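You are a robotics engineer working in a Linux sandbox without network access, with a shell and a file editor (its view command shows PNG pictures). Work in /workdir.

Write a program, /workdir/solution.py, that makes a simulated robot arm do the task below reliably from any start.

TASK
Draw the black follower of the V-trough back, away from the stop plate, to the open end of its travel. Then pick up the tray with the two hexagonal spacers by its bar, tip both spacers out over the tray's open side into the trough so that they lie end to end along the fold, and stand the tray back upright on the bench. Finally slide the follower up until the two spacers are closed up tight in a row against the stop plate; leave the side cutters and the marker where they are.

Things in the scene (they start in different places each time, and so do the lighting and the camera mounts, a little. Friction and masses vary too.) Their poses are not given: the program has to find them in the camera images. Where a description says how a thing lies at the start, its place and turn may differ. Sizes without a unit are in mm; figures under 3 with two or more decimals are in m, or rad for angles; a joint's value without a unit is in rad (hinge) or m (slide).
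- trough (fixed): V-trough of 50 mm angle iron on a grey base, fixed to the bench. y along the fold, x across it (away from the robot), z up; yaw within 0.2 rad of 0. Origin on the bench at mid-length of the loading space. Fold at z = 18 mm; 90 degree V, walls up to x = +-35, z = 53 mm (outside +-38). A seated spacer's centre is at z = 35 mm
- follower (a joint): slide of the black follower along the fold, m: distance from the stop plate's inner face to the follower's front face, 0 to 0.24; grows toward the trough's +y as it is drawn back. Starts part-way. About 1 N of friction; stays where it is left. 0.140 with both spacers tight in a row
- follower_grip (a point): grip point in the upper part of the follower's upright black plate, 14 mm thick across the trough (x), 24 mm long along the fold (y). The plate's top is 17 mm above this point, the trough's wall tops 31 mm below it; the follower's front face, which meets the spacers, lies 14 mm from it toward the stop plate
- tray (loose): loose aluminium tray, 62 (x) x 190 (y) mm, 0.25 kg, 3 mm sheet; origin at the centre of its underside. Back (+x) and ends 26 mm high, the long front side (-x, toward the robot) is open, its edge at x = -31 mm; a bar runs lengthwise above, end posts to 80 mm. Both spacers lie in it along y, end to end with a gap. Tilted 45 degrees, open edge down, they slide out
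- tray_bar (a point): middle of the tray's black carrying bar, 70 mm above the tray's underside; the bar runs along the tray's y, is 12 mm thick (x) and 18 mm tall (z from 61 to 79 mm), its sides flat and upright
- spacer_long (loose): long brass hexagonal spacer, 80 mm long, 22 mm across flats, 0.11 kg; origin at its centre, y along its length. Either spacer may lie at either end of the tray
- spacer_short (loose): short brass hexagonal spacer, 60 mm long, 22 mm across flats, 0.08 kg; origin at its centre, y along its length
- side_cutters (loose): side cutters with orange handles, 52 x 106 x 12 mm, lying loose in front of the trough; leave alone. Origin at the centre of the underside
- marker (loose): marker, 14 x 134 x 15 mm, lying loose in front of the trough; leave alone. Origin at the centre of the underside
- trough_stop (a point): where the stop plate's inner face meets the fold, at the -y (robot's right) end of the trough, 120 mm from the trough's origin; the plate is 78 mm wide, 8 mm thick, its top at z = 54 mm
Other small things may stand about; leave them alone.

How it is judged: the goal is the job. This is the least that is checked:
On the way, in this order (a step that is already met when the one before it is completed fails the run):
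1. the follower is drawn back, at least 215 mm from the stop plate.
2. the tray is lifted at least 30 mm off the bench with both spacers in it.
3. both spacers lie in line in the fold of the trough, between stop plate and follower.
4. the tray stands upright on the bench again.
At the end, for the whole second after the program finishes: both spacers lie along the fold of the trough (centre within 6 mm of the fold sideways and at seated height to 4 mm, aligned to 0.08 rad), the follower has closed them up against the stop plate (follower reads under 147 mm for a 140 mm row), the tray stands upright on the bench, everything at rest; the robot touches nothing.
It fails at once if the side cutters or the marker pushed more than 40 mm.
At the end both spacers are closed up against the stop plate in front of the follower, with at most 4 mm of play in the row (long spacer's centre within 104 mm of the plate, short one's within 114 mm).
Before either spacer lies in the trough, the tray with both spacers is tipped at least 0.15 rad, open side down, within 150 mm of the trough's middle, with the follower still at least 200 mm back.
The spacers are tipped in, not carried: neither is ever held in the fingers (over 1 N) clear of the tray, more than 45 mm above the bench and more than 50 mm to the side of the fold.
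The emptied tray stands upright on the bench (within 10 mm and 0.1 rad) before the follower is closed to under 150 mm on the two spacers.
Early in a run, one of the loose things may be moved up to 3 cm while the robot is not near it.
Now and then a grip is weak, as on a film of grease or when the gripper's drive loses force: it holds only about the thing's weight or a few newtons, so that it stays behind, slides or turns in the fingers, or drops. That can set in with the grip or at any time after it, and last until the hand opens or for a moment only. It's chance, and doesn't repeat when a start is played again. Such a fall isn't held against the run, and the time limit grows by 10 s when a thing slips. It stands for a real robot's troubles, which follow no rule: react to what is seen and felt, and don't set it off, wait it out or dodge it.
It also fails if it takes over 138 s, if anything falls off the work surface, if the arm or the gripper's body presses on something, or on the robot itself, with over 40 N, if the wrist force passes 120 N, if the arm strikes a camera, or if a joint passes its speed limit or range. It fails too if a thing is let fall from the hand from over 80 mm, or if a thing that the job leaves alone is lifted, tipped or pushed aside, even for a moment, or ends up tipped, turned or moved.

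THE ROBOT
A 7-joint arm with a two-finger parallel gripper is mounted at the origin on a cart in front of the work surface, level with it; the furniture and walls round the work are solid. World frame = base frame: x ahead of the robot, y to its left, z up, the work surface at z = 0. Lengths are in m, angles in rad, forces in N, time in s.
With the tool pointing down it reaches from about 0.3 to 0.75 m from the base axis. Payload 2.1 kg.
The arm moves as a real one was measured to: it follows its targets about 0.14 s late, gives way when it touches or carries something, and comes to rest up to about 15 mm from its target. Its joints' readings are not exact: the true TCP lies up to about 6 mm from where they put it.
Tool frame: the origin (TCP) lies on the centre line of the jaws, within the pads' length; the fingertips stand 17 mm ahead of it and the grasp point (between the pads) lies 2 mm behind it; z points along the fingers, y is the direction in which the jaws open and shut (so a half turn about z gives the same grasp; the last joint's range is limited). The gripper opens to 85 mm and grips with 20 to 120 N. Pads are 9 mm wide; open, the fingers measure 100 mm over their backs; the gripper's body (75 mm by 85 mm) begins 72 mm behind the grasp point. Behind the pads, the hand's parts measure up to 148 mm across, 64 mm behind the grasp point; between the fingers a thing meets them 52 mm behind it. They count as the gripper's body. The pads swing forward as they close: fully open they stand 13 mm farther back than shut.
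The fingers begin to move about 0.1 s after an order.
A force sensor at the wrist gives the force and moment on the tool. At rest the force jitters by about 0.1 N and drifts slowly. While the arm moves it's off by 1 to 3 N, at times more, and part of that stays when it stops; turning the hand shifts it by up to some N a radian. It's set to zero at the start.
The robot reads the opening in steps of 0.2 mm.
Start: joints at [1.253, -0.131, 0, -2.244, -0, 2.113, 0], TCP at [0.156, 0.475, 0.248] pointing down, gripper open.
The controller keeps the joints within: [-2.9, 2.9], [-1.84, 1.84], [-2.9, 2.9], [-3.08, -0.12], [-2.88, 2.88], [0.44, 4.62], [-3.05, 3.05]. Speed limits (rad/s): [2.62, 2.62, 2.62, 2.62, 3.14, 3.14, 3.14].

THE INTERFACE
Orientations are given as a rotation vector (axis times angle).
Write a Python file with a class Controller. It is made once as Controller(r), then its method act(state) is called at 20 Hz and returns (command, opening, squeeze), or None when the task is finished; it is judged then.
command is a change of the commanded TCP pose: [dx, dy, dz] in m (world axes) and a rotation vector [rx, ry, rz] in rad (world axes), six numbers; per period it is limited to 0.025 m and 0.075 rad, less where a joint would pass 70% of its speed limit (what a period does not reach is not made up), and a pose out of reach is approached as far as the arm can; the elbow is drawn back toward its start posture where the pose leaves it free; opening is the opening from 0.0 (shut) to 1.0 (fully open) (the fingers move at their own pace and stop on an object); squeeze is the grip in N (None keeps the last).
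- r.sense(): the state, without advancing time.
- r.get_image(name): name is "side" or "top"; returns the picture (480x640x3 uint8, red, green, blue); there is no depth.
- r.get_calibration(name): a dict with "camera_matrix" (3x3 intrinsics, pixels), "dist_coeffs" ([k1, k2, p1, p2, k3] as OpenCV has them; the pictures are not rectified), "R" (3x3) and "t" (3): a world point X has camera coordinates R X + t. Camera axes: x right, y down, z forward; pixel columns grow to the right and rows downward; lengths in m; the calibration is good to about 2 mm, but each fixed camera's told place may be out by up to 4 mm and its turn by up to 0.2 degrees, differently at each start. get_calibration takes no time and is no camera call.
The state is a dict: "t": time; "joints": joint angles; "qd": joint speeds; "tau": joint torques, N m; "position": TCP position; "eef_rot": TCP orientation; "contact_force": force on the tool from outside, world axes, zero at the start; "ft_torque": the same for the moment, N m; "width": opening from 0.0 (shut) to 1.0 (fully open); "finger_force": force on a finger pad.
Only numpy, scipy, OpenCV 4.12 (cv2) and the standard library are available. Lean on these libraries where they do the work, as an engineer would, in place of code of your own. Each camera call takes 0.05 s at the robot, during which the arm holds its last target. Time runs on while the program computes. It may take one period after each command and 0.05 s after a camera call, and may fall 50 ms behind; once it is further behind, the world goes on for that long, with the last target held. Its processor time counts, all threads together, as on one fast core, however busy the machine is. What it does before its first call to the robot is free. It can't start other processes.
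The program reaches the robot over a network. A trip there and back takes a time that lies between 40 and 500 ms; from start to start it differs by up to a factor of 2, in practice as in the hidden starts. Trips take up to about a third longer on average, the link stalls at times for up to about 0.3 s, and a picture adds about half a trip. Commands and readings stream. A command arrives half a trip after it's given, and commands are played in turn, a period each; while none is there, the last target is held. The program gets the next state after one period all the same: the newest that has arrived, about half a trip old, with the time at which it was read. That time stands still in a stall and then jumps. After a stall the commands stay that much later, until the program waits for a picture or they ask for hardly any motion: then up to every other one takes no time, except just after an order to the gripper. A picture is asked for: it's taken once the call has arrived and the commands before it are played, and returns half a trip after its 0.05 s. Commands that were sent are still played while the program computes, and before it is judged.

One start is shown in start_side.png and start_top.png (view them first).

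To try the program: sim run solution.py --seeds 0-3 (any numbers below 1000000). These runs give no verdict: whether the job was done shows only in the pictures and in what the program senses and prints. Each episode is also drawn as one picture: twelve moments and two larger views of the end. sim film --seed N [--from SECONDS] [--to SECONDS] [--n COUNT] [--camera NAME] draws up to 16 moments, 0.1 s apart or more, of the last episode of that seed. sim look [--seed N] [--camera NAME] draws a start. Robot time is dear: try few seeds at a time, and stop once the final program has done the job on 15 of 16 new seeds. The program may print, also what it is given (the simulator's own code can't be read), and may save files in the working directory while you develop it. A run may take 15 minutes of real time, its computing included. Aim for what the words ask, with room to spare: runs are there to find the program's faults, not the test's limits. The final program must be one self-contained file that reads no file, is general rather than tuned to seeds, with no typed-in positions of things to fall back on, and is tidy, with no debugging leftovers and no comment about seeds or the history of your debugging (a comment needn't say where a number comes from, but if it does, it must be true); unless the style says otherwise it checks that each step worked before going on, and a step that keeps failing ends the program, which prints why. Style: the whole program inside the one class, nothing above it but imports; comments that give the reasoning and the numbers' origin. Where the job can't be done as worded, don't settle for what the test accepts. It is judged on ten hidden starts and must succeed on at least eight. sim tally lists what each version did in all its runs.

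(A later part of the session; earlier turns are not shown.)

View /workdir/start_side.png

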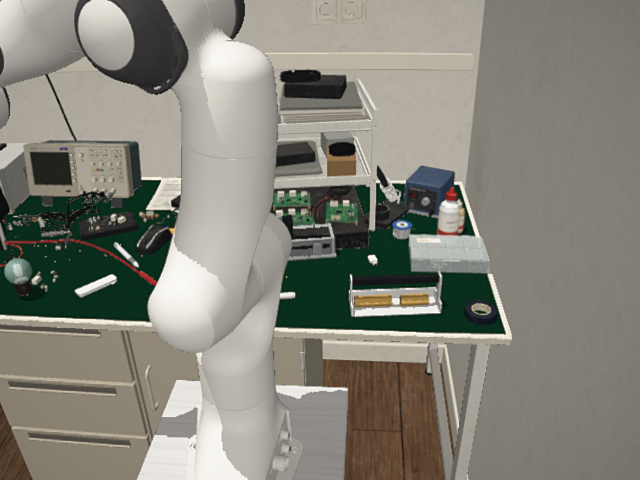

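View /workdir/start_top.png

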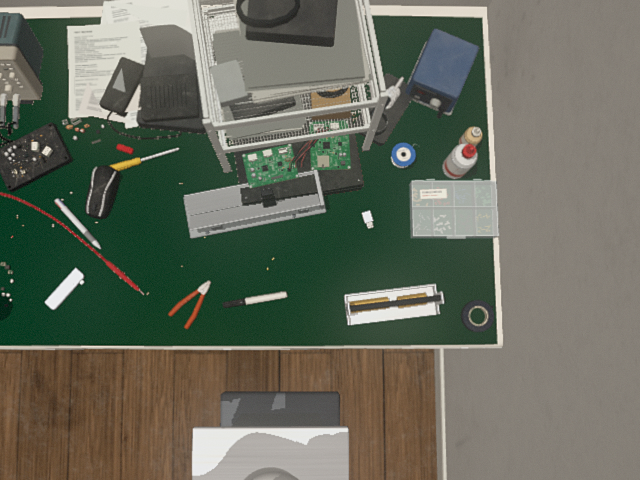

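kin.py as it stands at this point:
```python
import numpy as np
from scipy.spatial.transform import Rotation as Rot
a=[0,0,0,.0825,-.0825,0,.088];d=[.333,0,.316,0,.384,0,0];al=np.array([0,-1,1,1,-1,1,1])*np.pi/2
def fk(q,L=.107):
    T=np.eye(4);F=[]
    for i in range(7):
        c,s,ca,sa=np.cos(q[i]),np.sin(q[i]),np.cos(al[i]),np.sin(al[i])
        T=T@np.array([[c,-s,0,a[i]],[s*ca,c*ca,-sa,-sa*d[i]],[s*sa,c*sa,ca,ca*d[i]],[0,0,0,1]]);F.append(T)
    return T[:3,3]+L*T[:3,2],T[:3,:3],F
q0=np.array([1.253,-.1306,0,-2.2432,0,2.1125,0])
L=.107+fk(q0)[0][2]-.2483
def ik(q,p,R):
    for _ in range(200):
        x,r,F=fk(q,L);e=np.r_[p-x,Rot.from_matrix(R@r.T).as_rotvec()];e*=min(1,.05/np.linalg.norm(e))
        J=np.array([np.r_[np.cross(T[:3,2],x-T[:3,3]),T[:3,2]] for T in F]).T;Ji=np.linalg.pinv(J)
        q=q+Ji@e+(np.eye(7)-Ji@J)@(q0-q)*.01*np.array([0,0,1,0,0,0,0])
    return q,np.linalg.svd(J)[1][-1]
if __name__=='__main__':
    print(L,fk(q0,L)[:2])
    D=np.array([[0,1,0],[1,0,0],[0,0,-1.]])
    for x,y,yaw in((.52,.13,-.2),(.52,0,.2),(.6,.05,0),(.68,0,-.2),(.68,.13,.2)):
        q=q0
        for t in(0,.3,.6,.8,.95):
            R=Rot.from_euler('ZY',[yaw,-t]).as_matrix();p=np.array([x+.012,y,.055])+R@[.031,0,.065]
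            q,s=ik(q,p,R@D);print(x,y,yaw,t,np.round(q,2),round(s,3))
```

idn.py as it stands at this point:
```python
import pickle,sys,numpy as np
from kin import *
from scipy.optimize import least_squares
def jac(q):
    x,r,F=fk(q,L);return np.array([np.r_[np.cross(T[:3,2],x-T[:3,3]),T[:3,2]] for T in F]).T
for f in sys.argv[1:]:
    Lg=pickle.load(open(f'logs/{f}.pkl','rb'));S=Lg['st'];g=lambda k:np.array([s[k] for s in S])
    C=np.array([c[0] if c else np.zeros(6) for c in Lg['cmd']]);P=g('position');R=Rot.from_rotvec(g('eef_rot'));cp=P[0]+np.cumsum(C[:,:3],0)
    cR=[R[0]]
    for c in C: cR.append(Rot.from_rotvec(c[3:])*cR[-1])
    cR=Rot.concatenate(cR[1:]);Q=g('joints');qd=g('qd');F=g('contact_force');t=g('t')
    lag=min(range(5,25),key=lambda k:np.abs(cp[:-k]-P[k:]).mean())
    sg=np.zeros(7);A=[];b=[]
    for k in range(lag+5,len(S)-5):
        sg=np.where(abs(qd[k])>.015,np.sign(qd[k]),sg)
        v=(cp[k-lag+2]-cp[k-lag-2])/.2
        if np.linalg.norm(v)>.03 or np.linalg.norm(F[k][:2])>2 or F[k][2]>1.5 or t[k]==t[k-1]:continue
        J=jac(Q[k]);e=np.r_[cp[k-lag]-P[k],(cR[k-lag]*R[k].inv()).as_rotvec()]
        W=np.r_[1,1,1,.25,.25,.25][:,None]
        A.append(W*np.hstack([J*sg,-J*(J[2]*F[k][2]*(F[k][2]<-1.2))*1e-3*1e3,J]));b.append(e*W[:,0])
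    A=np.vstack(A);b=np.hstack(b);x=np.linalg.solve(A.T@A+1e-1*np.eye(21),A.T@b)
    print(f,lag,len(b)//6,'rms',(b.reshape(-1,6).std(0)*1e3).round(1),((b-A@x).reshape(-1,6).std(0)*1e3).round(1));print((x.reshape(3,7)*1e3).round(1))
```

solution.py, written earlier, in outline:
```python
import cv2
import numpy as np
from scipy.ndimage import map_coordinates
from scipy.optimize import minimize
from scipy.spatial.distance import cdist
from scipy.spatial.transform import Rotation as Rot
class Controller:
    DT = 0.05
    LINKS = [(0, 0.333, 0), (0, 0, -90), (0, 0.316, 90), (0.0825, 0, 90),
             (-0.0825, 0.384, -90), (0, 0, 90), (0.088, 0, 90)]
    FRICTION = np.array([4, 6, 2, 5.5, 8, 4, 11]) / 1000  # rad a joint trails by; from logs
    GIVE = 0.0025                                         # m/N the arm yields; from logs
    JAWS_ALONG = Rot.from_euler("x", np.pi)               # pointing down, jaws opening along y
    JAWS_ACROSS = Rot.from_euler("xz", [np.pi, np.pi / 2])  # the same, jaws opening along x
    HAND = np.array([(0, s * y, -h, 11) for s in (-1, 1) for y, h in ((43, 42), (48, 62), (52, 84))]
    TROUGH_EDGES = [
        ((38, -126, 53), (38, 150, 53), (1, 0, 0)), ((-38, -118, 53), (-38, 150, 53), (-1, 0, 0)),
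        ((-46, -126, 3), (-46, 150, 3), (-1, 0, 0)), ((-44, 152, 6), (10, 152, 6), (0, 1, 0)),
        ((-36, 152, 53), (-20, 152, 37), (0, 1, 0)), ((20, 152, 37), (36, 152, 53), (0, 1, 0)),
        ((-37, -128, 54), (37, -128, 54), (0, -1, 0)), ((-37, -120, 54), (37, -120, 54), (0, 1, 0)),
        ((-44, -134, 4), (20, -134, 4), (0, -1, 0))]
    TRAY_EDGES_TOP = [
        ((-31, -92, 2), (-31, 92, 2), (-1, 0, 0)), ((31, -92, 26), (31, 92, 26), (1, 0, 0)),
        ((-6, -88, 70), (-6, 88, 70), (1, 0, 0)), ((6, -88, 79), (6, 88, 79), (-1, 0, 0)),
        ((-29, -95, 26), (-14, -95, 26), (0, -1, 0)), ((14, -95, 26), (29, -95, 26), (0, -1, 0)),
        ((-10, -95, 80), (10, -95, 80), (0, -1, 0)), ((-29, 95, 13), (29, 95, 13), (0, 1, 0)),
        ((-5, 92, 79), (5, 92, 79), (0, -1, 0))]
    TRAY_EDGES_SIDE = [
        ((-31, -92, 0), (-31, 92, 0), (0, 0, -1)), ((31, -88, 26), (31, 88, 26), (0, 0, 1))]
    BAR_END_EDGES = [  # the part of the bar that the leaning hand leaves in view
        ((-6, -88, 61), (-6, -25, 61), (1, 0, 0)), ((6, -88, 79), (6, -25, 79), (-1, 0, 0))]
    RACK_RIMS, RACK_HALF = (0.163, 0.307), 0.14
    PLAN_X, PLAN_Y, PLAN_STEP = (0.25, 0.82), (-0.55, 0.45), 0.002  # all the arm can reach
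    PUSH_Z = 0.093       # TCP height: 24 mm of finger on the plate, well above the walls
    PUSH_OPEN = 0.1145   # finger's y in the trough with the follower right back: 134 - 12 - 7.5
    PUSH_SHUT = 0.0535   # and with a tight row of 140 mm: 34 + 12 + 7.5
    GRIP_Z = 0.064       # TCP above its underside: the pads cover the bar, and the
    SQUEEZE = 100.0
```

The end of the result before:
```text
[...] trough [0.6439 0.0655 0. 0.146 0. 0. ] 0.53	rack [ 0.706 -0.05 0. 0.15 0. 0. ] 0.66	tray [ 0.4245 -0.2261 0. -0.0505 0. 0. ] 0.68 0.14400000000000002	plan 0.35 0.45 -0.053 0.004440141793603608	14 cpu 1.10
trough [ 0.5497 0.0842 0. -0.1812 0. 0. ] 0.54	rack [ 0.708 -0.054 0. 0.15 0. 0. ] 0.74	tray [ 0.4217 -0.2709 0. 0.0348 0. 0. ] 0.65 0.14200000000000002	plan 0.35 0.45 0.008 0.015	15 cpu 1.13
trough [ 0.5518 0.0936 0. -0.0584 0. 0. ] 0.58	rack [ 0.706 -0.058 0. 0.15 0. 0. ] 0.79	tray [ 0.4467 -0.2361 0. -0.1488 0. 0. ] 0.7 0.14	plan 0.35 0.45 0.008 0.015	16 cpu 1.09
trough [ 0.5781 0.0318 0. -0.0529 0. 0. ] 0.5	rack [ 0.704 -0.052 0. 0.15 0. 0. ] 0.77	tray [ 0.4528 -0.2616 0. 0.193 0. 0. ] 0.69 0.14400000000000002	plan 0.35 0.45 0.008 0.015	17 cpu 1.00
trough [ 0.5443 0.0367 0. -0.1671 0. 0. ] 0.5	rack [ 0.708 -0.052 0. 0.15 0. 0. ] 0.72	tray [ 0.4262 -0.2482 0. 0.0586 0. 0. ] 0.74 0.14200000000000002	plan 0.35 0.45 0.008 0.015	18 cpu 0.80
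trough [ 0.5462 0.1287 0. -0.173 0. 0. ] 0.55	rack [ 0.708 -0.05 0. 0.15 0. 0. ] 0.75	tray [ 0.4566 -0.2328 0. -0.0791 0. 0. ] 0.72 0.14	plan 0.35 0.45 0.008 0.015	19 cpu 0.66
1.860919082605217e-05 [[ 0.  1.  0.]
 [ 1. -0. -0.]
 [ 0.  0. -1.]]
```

```bash
cd /workdir; cat solution.py wrap.txt > dev.py; time sim run dev.py --seeds 0,4,9,51
```

```text
seed 0: ran (69.23 s, 0.58 s of it while the program computed)
  peaks (forces smoothed over 0.04 s; joint_speed as a share of its limit): {'wrist_N': 12.95, 'joint_speed': 0.4}
  printed:
    log 220400_2365
    trough [ 0.6487  0.0767  0.     -0.1969  0.      0.    ] 0.55
    rack [ 0.71  -0.054  0.     0.15   0.     0.   ] 0.71
    tray [ 0.4661 -0.293   0.     -0.0107  0.      0.    ] 0.71 0.146
    plan 0.35 0.45 -0.053 -0.0038681399288126696
      settle 5.6 0 13 [ 2. -1.  1.  5. -3. -8.] [ 5. -0.  3.  5. -6.  3.]
    push [ 1.8 -6.8 -1.2] [ -4.1 -12.6   4. ]
    tray [ 0.4661 -0.293   0.     -0.0116  0.      0.    ] 0.71 0.146
      settle 20.6 29 14 [ 1. -1. -2.  0. -3.  0.] [ 4. -4.  0. -7. -8.  0.]
    lift [ 0.     0.    -0.008  0.     0.    -0.002] [ 0.     0.    -0.006  0.     0.    -0.   ] [ 0.002 -0.001  0.024 -0.003  0.003 -0.002] 0.48 5.19
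      settle 28.3 6 15 [ 4. -0.  1. -2.  6.  4.] [  4.  -3.  15. -10.  -5.  -6.]
    gate [-0.002  0.     0.     0.     0.     0.   ] 0.62
    down 0.004 -0.4 [-0.0073  0.0055  0.0023]
    tray [ 0.4593 -0.2869  0.     -0.0058  0.      0.    ] 0.68 0.0
      settle 46.3 7 13 [-1.  5. -0. 10. -2. -9.] [  4.   5.   3.  -3. -10.  -0.]
    push [ 4.5 10.5 -0.2] [ 6.1  8.4 -1.7]
    row 150.54155522131893
      settle 54.1 0 13 [ 3.  3.  1.  7. -5. 12.] [  5.   3.   6.   0. -10.  -3.]
    push [ 1.9 10.4 -0.1] [ 4.9 10.5 -2.2]
    row 150.42857689189066
      settle 61.9 0 13 [ 3.  4. -0.  9. -3.  9.] [  4.   3.   6.   1. -10.  -3.]
    push [ 1.6 10.4 -0. ] [ 4.9 10.1 -2. ]
    row 150.42451805759427
    Stopped at 67.4 s: the follower jams 10 mm short of a tight row
seed 4: ran (68.78 s, 0.81 s of it while the program computed)
  peaks (forces smoothed over 0.04 s; joint_speed as a share of its limit): {'wrist_N': 11.63, 'joint_speed': 0.37}
  printed:
    log 220400_2363
    trough [ 0.6403  0.0096  0.     -0.1709  0.      0.    ] 0.51
    rack [ 0.702 -0.054  0.     0.15   0.     0.   ] 0.76
    tray [ 0.4288 -0.2906  0.      0.2003  0.      0.    ] 0.73 0.14200000000000002
    plan 0.35 0.65 -0.053 0.0021012583112139174
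      settle 6.0 0 14 [ 3. -3.  2.  3. -4. -5.] [ 5. -1.  3.  4. -7.  2.]
    push [ 0.8 -4.4  0.8] [-4.9 -8.1  2.9]
    tray [ 0.4288 -0.2906  0.      0.2003  0.      0.    ] 0.74 0.14200000000000002
      settle 21.4 29 14 [ 1. -1. -3.  1. -1. -1.] [ 5. -1. -1.  1. -9.  4.]
    lift [ 0.     0.    -0.002  0.     0.    -0.008] [ 0.     0.    -0.004  0.     0.     0.015] [0.005 0.001 0.022 0.016 0.002 0.003] 0.54 5.03
      settle 28.4 4 12 [ 4.  1.  1.  5. 12.  6.] [  3.  -5.  14. -18.  -4.  -7.]
    gate [-0.0086  0.      0.      0.      0.      0.    ] 0.63
    down 0.004 -0.4 [-0.0034  0.0049  0.0012]
    tray [ 0.4207 -0.2875  0.      0.2125  0.      0.    ] 0.76 0.0
      settle 46.0 1 13 [  2.   4.  -0.  16. -10. -25.] [ 4.  1.  3.  3. -2. -5.]
    push [ 4.5  8.7 -1.8] [ 4.1 11.9 -1.4]
    row 148.65933635544295
      settle 53.8 0 14 [ 3.  4.  0.  7. -5. 10.] [ 5.  2.  5. -1. -9. -3.]
    push [ 2.   8.2 -1.5] [ 3.1 11.3 -2.2]
    row 148.23086409560037
      settle 61.6 0 13 [ 3.  4. -0.  6. -4.  9.] [ 4.  2.  5. -1. -9. -3.]
    push [ 1.3  8.1 -1.3] [ 3.3 11.4 -2.2]
    row 148.14473286753588
    Stopped at 67.0 s: the follower jams 8 mm short of a tight row
seed 9: ran (67.88 s, 0.72 s of it while the program computed)
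  peaks (forces smoothed over 0.04 s; joint_speed as a share of its limit): {'wrist_N': 12.65, 'joint_speed': 0.53}
  printed:
    log 220400_2367
    trough [ 0.6697 -0.0158  0.      0.1096  0.      0.    ] 0.4
    rack [ 0.714 -0.056  0.     0.15   0.     0.   ] 0.8
    tray [ 0.4788 -0.2556  0.     -0.2205  0.      0.    ] 0.73 0.14200000000000002
    plan 0.35 0.55 -0.053 0.005251293470019295
      settle 6.3 0 14 [  2.  -3.   1.  -3.  -2. -17.] [  5.  -1.   4.  10.  -7. -11.]
    push [-0.6 -7.9  0.9] [  1.9 -12.2  -0.5]
    tray [ 0.4788 -0.2557  0.     -0.2202  0.      0.    ] 0.73 0.14200000000000002
      settle 20.3 20 14 [ 1. -1. -2. -3. -0.  0.] [ 10.  -4.   4. -12. -17.   2.]
    lift [ 0.     0.    -0.007  0.     0.     0.003] [ 0.     0.    -0.004  0.     0.    -0.004] [ 0.008 -0.003  0.029 -0.01  -0.011  0.001] 0.54 5.13
      settle 27.5 9 14 [ 2. -3.  1. -4.  3.  7.] [  6.  -4.  15. -10.   4.  11.]
    gate [0.0043 0.     0.     0.     0.     0.    ] 0.45
    down 0.004 -1.1 [-0.004   0.0031  0.0007]
    tray [ 0.4773 -0.2448  0.     -0.1967  0.      0.    ] 0.66 0.0
      settle 44.0 2 15 [  1.   4.  -1.   7. -10.  -7.] [ 5.  0.  4.  2. -4. -2.]
    push [4.5 8.  2.8] [-2.3 11.2  1.8]
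    row 148.0220610721382
      settle 52.1 4 15 [ 4.  2.  1.  0. -2. -0.] [ 4. -0.  2. -4. -7. -5.]
    push [2.7 8.9 0.6] [-1.8 11.8  0.8]
    row 148.8968057792234
      settle 60.5 10 15 [ 4.  2.  0.  2. -1. -3.] [ 4. -0.  2. -3. -7. -8.]
    push [2.6 8.8 0.8] [-2.5 11.5  0.5]
    row 148.8153650493442
    Stopped at 66.0 s: the follower jams 9 mm short of a tight row
seed 51: ran (73.24 s, 0.97 s of it while the program computed)
  peaks (forces smoothed over 0.04 s; joint_speed as a share of its limit): {'wrist_N': 12.84, 'joint_speed': 0.41}
  printed:
    log 220399_2364
    trough [ 0.6527 -0.0256  0.     -0.1119  0.      0.    ] 0.44
    rack [ 0.706 -0.054  0.     0.15   0.     0.   ] 0.74
    tray [ 0.4086 -0.249   0.     -0.0282  0.      0.    ] 0.71 0.14400000000000002
    plan 0.45 0.65 -0.053 -0.0047142358445537505
      settle 6.8 1 19 [ 3. -1.  1.  0. -4. -1.] [ 4. -2.  4.  4. -9. -0.]
    push [-4.5 -2.3  3.3] [ -3.9 -10.1   6. ]
    tray [ 0.4086 -0.2492  0.     -0.0279  0.      0.    ] 0.71 0.14400000000000002
      settle 22.2 29 15 [-1. -0. -3.  2. -0.  2.] [ 3. -1. -2. -1. -4.  5.]
    lift [ 0.     0.    -0.003  0.     0.    -0.007] [ 0.     0.    -0.004  0.     0.     0.008] [0.004 0.001 0.024 0.007 0.002 0.002] 0.62 4.18
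      settle 30.3 9 18 [ 8. -0.  1.  5. 13. 18.] [  3.  -4.  12. -10.   3.   4.]
    gate [-0.0061  0.      0.      0.      0.      0.    ] 0.71
    down 0.004 -0.3 [-0.0038  0.0048  0.002 ]
    tray [ 0.4001 -0.2441  0.     -0.01    0.      0.    ] 0.73 0.0
      settle 48.9 8 17 [  2.   4.  -1.  20.  -9. -25.] [ 5.  0.  3. -1. -9. -7.]
    push [ 8.7  4.2 -3.7] [ 2.5 10.  -0.4]
    row 144.24427281442897
      settle 57.1 2 19 [ 4.  2.  1.  8. -5.  0.] [  5.  -0.   4.   2. -10. -10.]
    push [ 6.6  4.3 -5.4] [ 1.3 10.3 -0.7]
    row 144.26919039921026
      settle 65.5 2 19 [ 3.  2.  1.  8. -3. -1.] [  5.  -0.   4.   3. -10. -10.]
    push [ 7.9  4.3 -5.9] [ 1.4 10.7 -0.5]
    row 144.3139635681724
    Stopped at 71.2 s: the follower jams 4 mm short of a tight row
seed 0 drawn, picture: /workdir/pics/film_27_0.png
seed 4 drawn, picture: /workdir/pics/film_27_4.png
seed 9 drawn, picture: /workdir/pics/film_27_9.png
seed 51 drawn, picture: /workdir/pics/film_27_51.png
4 run

real	3m55.046s
user	0m0.040s
sys	0m0.015s
```

View /workdir/pics/film_27_0.png

```bash
cd /workdir; python3 plot.py 220400_2365 0 52; cat > path.py <<'E'
import pickle,sys,numpy as np
from solution import *
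for f,q,lean in eval(sys.argv[1]):
  G=Rot.from_euler('x',-lean)*Controller.JAWS_ACROSS;Z=Rot.from_euler('z',q[2]).inv();print(f);last=0
  for s in pickle.load(open(f'logs/{f}.pkl','rb'))['st']:
    R=Rot.from_rotvec(s['eef_rot'])*G.inv();e=Z.apply(s['position']+R.apply([-.031,0,-.064])-[q[0],q[1],0]);a=(Z*R).as_euler('xyz')
    if s['finger_force']>20 and abs(e[1])<.02 and -a[1]>last+.035:
        last=-a[1];print(round(s['t'],2),(e*1e3).round(0),a.round(3),s['contact_force'].round(1))
E
python3 path.py "[('220400_2365',[.6487,.0767,-.1969],.45),('220400_2363',[.6403,.0096,-.1709],.65),('220400_2367',[.6697,-.0158,.1096],.55),('220399_2364',[.6527,-.0256,-.1119],.65)]"
```

View /tmp/p.png

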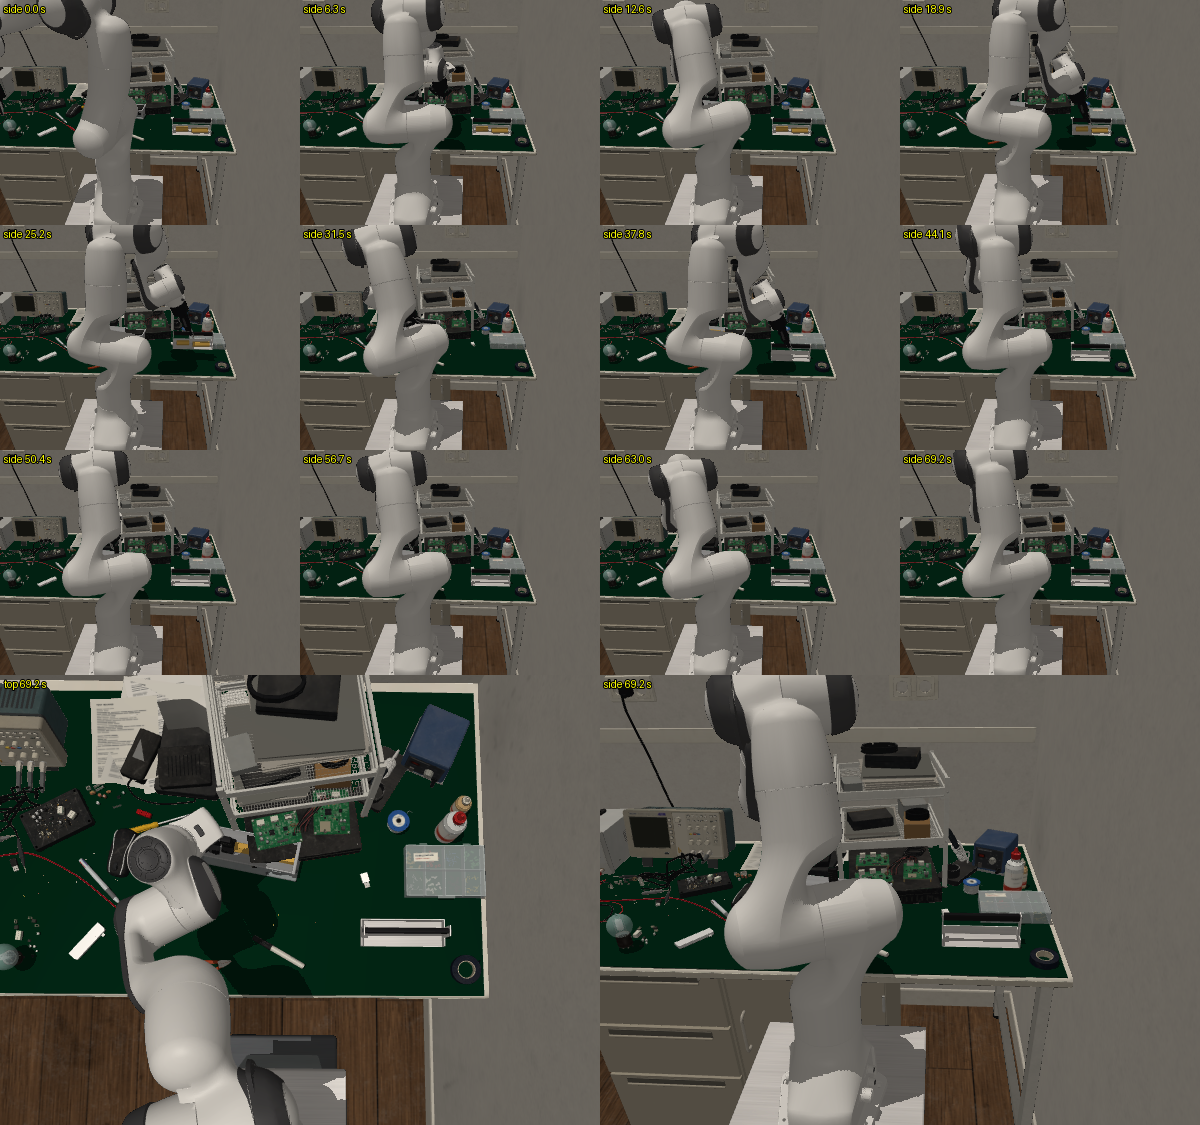

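```text
220400_2365
29.9 [-42.   1.  71.] [ 0.003 -0.043 -0.01 ] [-0.2  0.1 -6.1]
30.0 [-27.   2.  69.] [ 0.003 -0.098 -0.002] [ 0.4  0.1 -6. ]
30.05 [-19.   3.  66.] [ 0.001 -0.133  0.001] [ 0.8 -0.2 -5.7]
30.1 [-12.   3.  64.] [-0.002 -0.171  0.003] [-0.1 -0.4 -5. ]
30.15 [-6.  3. 61.] [-0.004 -0.209  0.005] [-0.1 -0.1 -5.6]
30.35 [15.  2. 52.] [-0.016 -0.369  0.014] [ 0.9  0.1 -6.4]
30.4 [19.  2. 51.] [-0.018 -0.41   0.016] [ 1.3 -0.4 -5.5]
30.45 [22.  1. 50.] [-0.021 -0.447  0.018] [ 0.7 -0.2 -5.7]
30.56 [22.  0. 49.] [-0.024 -0.5    0.018] [-0.7 -0.5 -3.9]
30.72 [20.  0. 53.] [-0.026 -0.555  0.019] [-0.2  0.2 -3.2]
30.82 [19.  0. 55.] [-0.027 -0.598  0.019] [ 0.3 -0.1 -2.5]
30.92 [18. -1. 56.] [-0.027 -0.639  0.019] [ 0.1 -0.4 -3. ]
31.01 [16. -1. 56.] [-0.026 -0.675  0.019] [ 0.3  0.1 -3.2]
31.11 [14. -1. 55.] [-0.022 -0.715  0.017] [ 0.1 -0.3 -3.4]
31.23 [11. -0. 54.] [-0.016 -0.754  0.013] [ 0.6 -0.1 -3.4]
31.37 [ 9.  1. 53.] [-0.005 -0.789  0.006] [-0.4 -0.1 -3.2]
220400_2363
29.72 [-43.  -1.  72.] [ 0.002 -0.042 -0.009] [ 0.7  0.1 -4. ]
29.84 [-28.   1.  71.] [ 0.005 -0.094 -0.003] [ 0.6 -0.6 -2.6]
29.94 [-12.   2.  67.] [ 0.002 -0.164  0.001] [ 1.3  0.1 -3.4]
29.99 [-5.  2. 64.] [-0.    -0.201  0.003] [ 1.2 -0.4 -3.5]
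30.07 [ 5.  2. 59.] [-0.004 -0.259  0.006] [ 0.6  0.5 -4.2]
30.12 [11.  2. 56.] [-0.007 -0.297  0.008] [-0.1 -0.3 -4.4]
30.17 [16.  2. 53.] [-0.009 -0.337  0.01 ] [ 0.5 -0.  -3.9]
30.22 [21.  2. 51.] [-0.014 -0.377  0.012] [-0.7  1.1 -1.4]
30.27 [25.  1. 51.] [-0.019 -0.416  0.013] [ 0.7  0.6 -3.4]
30.36 [29.  1. 50.] [-0.024 -0.481  0.016] [ 0.3  1.1 -2.7]
30.48 [29.  1. 50.] [-0.028 -0.545  0.018] [ 0.3  0.7 -2.7]
30.57 [27.  1. 51.] [-0.029 -0.591  0.019] [ 0.1  0.5 -2. ]
30.68 [25.  1. 52.] [-0.028 -0.634  0.018] [ 0.1  0.7 -2.3]
30.77 [23.  1. 53.] [-0.026 -0.67   0.017] [-0.1  0.2 -1.9]
30.88 [20.  1. 54.] [-0.023 -0.711  0.015] [-0.2  0.2 -2.5]
30.98 [18.  1. 54.] [-0.018 -0.746  0.012] [-0.6  0.4 -2.7]
31.18 [14.  1. 53.] [-0.008 -0.792  0.004] [-0.5  0.5 -2.4]
220400_2367
29.0 [-39.  -0.  71.] [ 0.004 -0.048  0.009] [-0.1 -0.5 -4.6]
29.17 [-18.  -3.  64.] [-0.005 -0.16   0.016] [ 0. -0. -5.]
29.23 [-10.  -4.  61.] [-0.011 -0.212  0.018] [-1.6 -0.3 -0.9]
29.28 [-5. -6. 61.] [-0.016 -0.252  0.02 ] [-1.  -0.4 -2.9]
29.33 [ 0. -6. 60.] [-0.019 -0.292  0.022] [-2.3 -0.5 -1.7]
29.43 [ 9. -8. 60.] [-0.025 -0.366  0.026] [-2.9  0.2  0.2]
29.48 [13. -9. 60.] [-0.029 -0.406  0.028] [-2.4 -0.5  1. ]
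29.53 [15. -9. 60.] [-0.031 -0.446  0.03 ] [-2.4 -0.5  0.5]
29.65 [16. -9. 58.] [-0.031 -0.505  0.032] [-0.9 -0.1 -0.8]
29.82 [13. -6. 55.] [-0.027 -0.581  0.03 ] [-0.3 -0.8 -2.6]
29.93 [10. -4. 52.] [-0.022 -0.624  0.026] [-0.3  0.3 -2.4]
30.02 [ 7. -2. 51.] [-0.017 -0.662  0.022] [-0.3  0.3 -2.8]
30.16 [ 4.  1. 49.] [-0.001 -0.711  0.012] [ 0.3  0.4 -1.9]
30.28 [ 3.  2. 49.] [ 0.011 -0.755  0.002] [ 0.9 -0.2 -1.8]
30.57 [ 1.  7. 49.] [ 0.017 -0.791 -0.005] [-0.5 -0.1 -3. ]
220399_2364
32.32 [-43.  -0.  73.] [ 0.007 -0.041  0.   ] [-4.5  2.4 -3.9]
32.42 [-30.   1.  70.] [ 0.006 -0.095  0.005] [ 0.1  0.2 -2.9]
32.47 [-21.   1.  68.] [ 0.004 -0.131  0.006] [ 0.5  1.  -2.7]
32.52 [-13.   1.  65.] [ 0.002 -0.17   0.008] [-0.1  1.  -3.2]
32.57 [-6.  1. 62.] [-0.001 -0.207  0.009] [ 0.3  0.2 -4. ]
32.65 [ 4. -1. 58.] [-0.008 -0.27   0.011] [-2.7  1.5  2.7]
32.7 [ 9. -2. 57.] [-0.014 -0.309  0.011] [-1.2  0.3  0. ]
32.75 [15. -2. 57.] [-0.017 -0.349  0.013] [-1.8  1.   0.6]
32.83 [22. -3. 57.] [-0.022 -0.416  0.016] [-1.8  0.8  1. ]
32.88 [25. -4. 57.] [-0.024 -0.452  0.018] [-1.1  0.4  0.7]
32.94 [27. -4. 57.] [-0.026 -0.489  0.019] [-0.8  0.4 -0.3]
33.23 [24. -3. 51.] [-0.026 -0.622  0.021] [ 0.6  0.1 -2.1]
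33.33 [22. -2. 50.] [-0.027 -0.665  0.021] [ 0.1  0.4 -2.2]
33.5 [17. -2. 49.] [-0.023 -0.702  0.015] [-0.3  0.  -2.8]
33.65 [18. -1. 52.] [-0.019 -0.746  0.014] [ 0.1  0.4 -2.3]
33.8 [16.  0. 50.] [-0.007 -0.789  0.007] [-0.1  0.5 -2.5]
```

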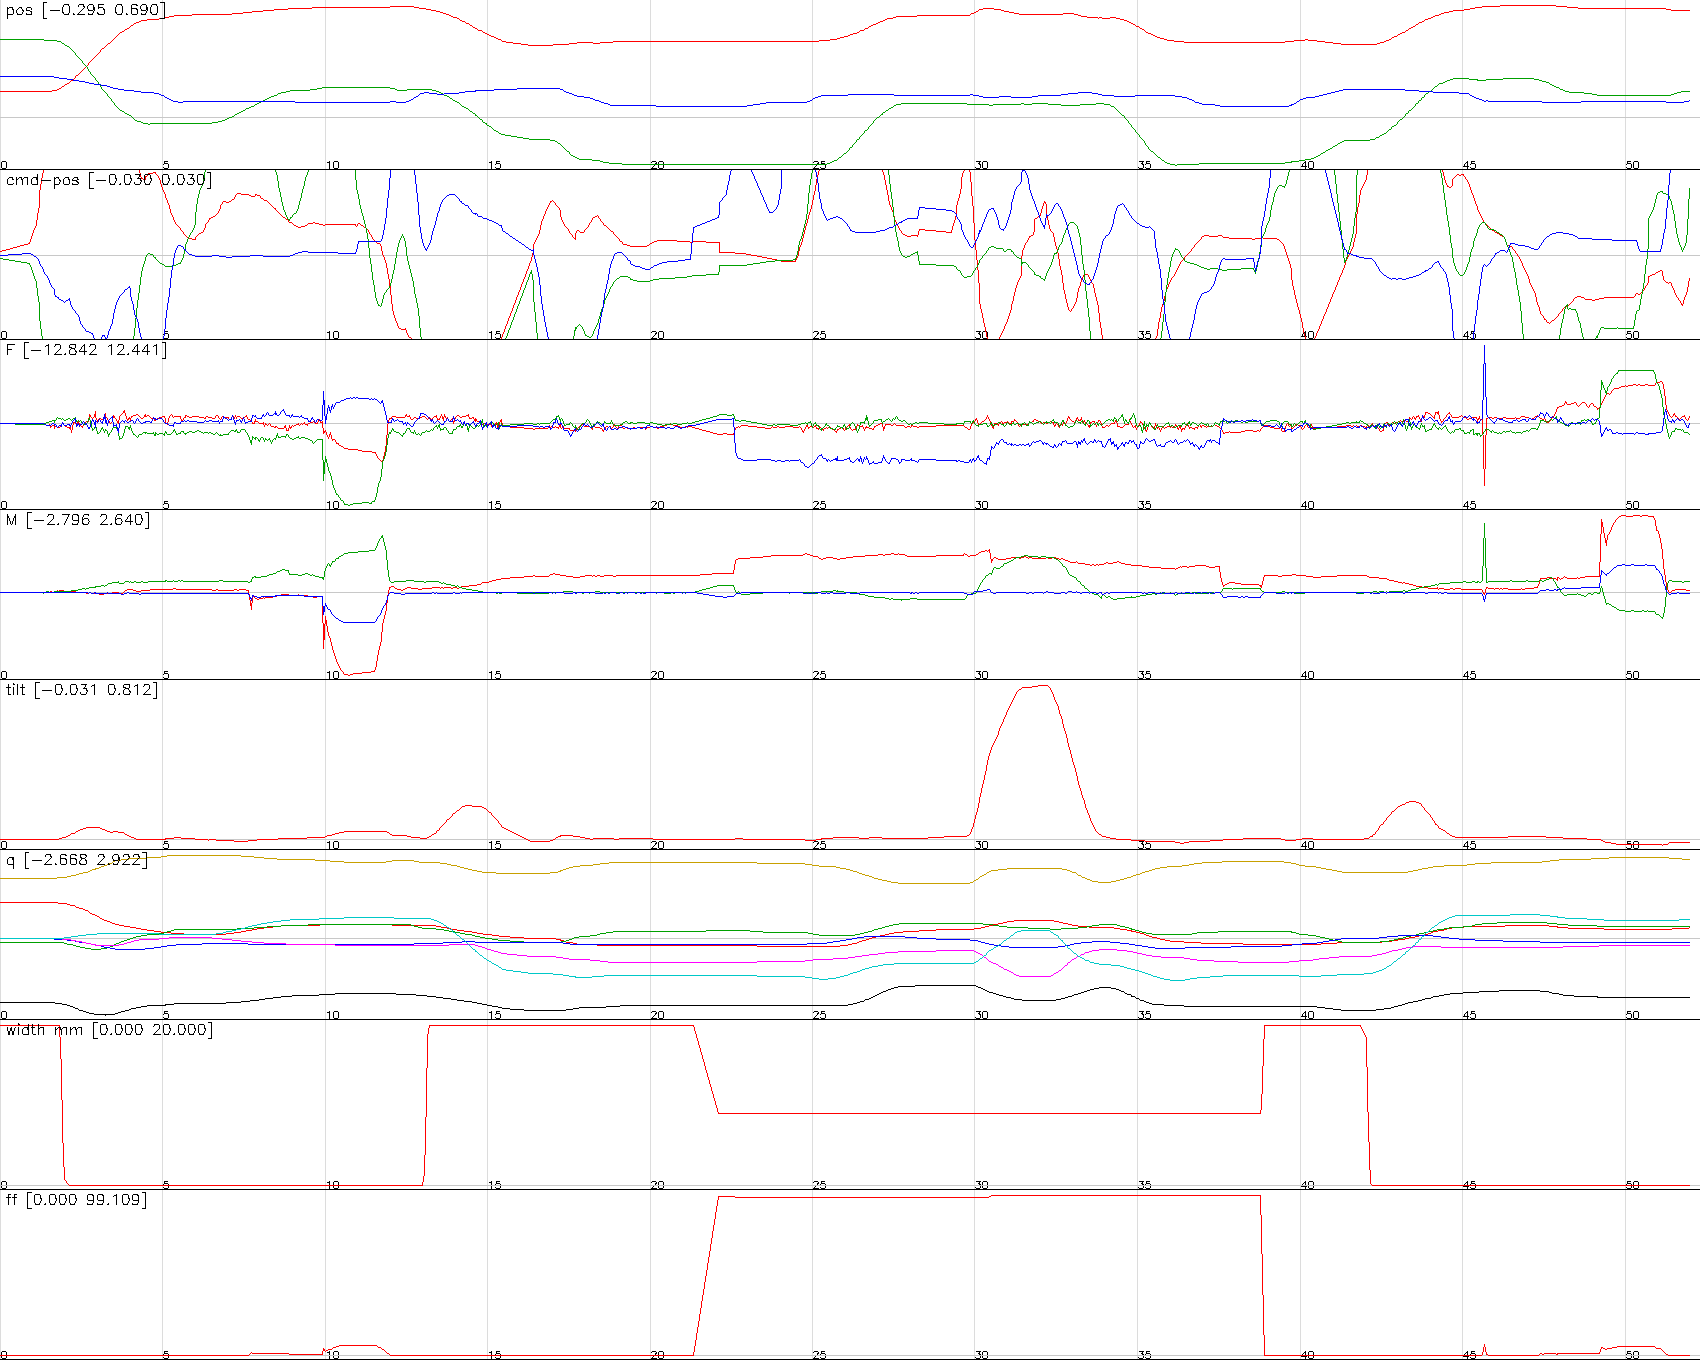

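```bash
cd /workdir; cat > idn.py <<'E'
import pickle,sys,numpy as np
from kin import *
def jac(q):
    x,r,F=fk(q,L);return np.array([np.r_[np.cross(T[:3,2],x-T[:3,3]),T[:3,2]] for T in F]).T
np.set_printoptions(suppress=True,linewidth=150)
AA=[];bb=[]
for f in sys.argv[1:]:
    Lg=pickle.load(open(f'logs/{f}.pkl','rb'));S=Lg['st'];g=lambda k:np.array([s[k] for s in S])
    C=np.array([c[0] if c else np.zeros(6) for c in Lg['cmd']]);P=g('position');R=Rot.from_rotvec(g('eef_rot'));cp=P[0]+np.cumsum(C[:,:3],0)
    cR=[R[0]]
    for c in C: cR.append(Rot.from_rotvec(c[3:])*cR[-1])
    cR=Rot.concatenate(cR[1:]);Q=g('joints');qd=g('qd');F=g('contact_force');t=g('t');ff=g('finger_force')
    lag=min(range(5,25),key=lambda k:np.abs(cp[:-k]-P[k:]).mean())
    sg=np.zeros(7);A=[];b=[];W=np.r_[1,1,1,.25,.25,.25]
    for k in range(lag+9,len(S)-9):
        sg=np.clip(sg+qd[k]*.05/.002,-1,1)
        J=jac(Q[k])*W[:,None];v=J@qd[k]
        if np.linalg.norm(v)<.03 or np.linalg.norm(F[k][:2])>2.5 or F[k][2]>1.5 or min(np.diff(t[k-4:k+5]))<=0 or max(np.diff(t[k-4:k+5]))>.15:continue
        js=np.arange(k-lag-6,k-lag+7);E=np.hstack([cp[js]-P[k],(cR[js]*R[k].inv()).as_rotvec()])*W
        e=E[np.linalg.norm(E,axis=1).argmin()];u=v/np.linalg.norm(v);N=np.eye(6)-np.outer(u,u)
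        qdd=(qd[k+1]-qd[k-1])/(t[k+1]-t[k-1])
        A.append(N@np.hstack([J*sg,J*qd[k],-J[:,[1,3,5]]*(J[2]*F[k][2]*(ff[k]>20))[[1,3,5]],J]));b.append(N@e)
    AA+=A;bb+=b
    for n,A,b in([(f,A,b)]+([('all',AA,bb)] if f==sys.argv[-1] else [])):
        A=np.vstack(A);b=np.hstack(b);x=np.linalg.solve(A.T@A+1e-2*np.eye(24),A.T@b)
        print(n,lag,len(b)//6,'rms',(b.reshape(-1,6).std(0)*1e3).round(1),((b-A@x).reshape(-1,6).std(0)*1e3).round(1));x=(x*1e3).round(1);print('  f',x[:7],'tau',x[7:14],'c',x[14:17],'o',x[17:])
E
python3 idn.py 218900_1569 219345_1685 220400_2365 220400_2363 220400_2367 220399_2364
```

```text
218900_1569 13 468 rms [4.9 3.  5.8 2.4 2.  2.9] [3.5 2.2 2.8 2.1 1.9 1.4]
  f [ 1.4  3.8 -2.6  2.3  6.2  6.5  9. ] tau [-47.4  43.1   6.7  33.7 -17.7   0.6 -19. ] c [ 8.  -4.7 -0.1] o [  2.5 -12.1  -3.   -3.3  -1.   -7.1  -0.1]
219345_1685 18 560 rms [4.8 2.8 6.4 2.  2.8 2.1] [4.3 2.6 2.8 1.8 2.1 1.1]
  f [3.2 7.8 1.3 3.9 6.6 7.5 7.6] tau [-10.1   6.9  -9.9  18.9  -3.   -9.2   6.3] c [ 9.2 -3.5  9.3] o [  1.  -12.   -1.3  -4.9  -1.5  -4.3  -1. ]
220400_2365 15 516 rms [6.4 2.9 4.6 2.3 2.2 2.7] [4.1 2.2 3.5 2.1 2.  1.4]
  f [ 0.3  3.4  0.5  5.8  5.1 10.8  8.4] tau [-33.4  44.7 -11.8  31.  -10.4  -6.2 -13.9] c [ 3.5  0.  -5.5] o [  0.7 -10.2  -1.   -2.4   1.4  -5.8  -1.8]
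220400_2363 15 544 rms [6.  2.7 4.9 2.3 2.  2.4] [3.9 1.9 3.7 1.9 2.1 1.5]
  f [-0.4  6.   0.6  7.3  3.8  8.3  7.2] tau [-16.8  32.4 -18.3  22.6  -5.5  -6.8  -7.6] c [ 5.9 -1.7 39.7] o [ 7.5 -7.8 -7.5 -1.1 -0.5 -4.5  1.5]
220400_2367 15 495 rms [5.5 2.4 4.8 2.1 2.  2.4] [3.9 2.  3.4 1.6 2.  1.6]
  f [2.  4.2 2.1 5.  8.7 9.  8.9] tau [-33.7  29.  -17.6  25.9  -5.4  -1.7   3.6] c [3.4 0.3 3.7] o [ -0.7 -12.5  -0.5  -6.4  -1.7  -4.1   2.2]
220399_2364 19 424 rms [5.6 2.1 4.1 2.3 2.3 2.3] [3.9 1.7 3.5 1.7 2.1 1.3]
  f [ 2.   4.6  3.5  7.2  6.4 10.1  7. ] tau [-20.   27.4 -24.2  16.9   1.6 -10.6   8.7] c [ 0.5  7.  44.2] o [  0.3 -10.8  -0.4  -5.   -3.3  -3.6   3. ]
all 19 3007 rms [5.6 2.7 5.3 2.3 2.3 2.5] [4.2 2.3 3.5 1.9 2.1 1.4]
  f [1.5 5.  0.9 5.2 6.7 8.4 8.8] tau [-25.2  31.7 -11.3  26.   -9.9  -5.1  -6.1] c [ 5.7 -1.7 13.9] o [  0.7 -10.9  -1.2  -3.6  -1.   -5.5   0.4]
```

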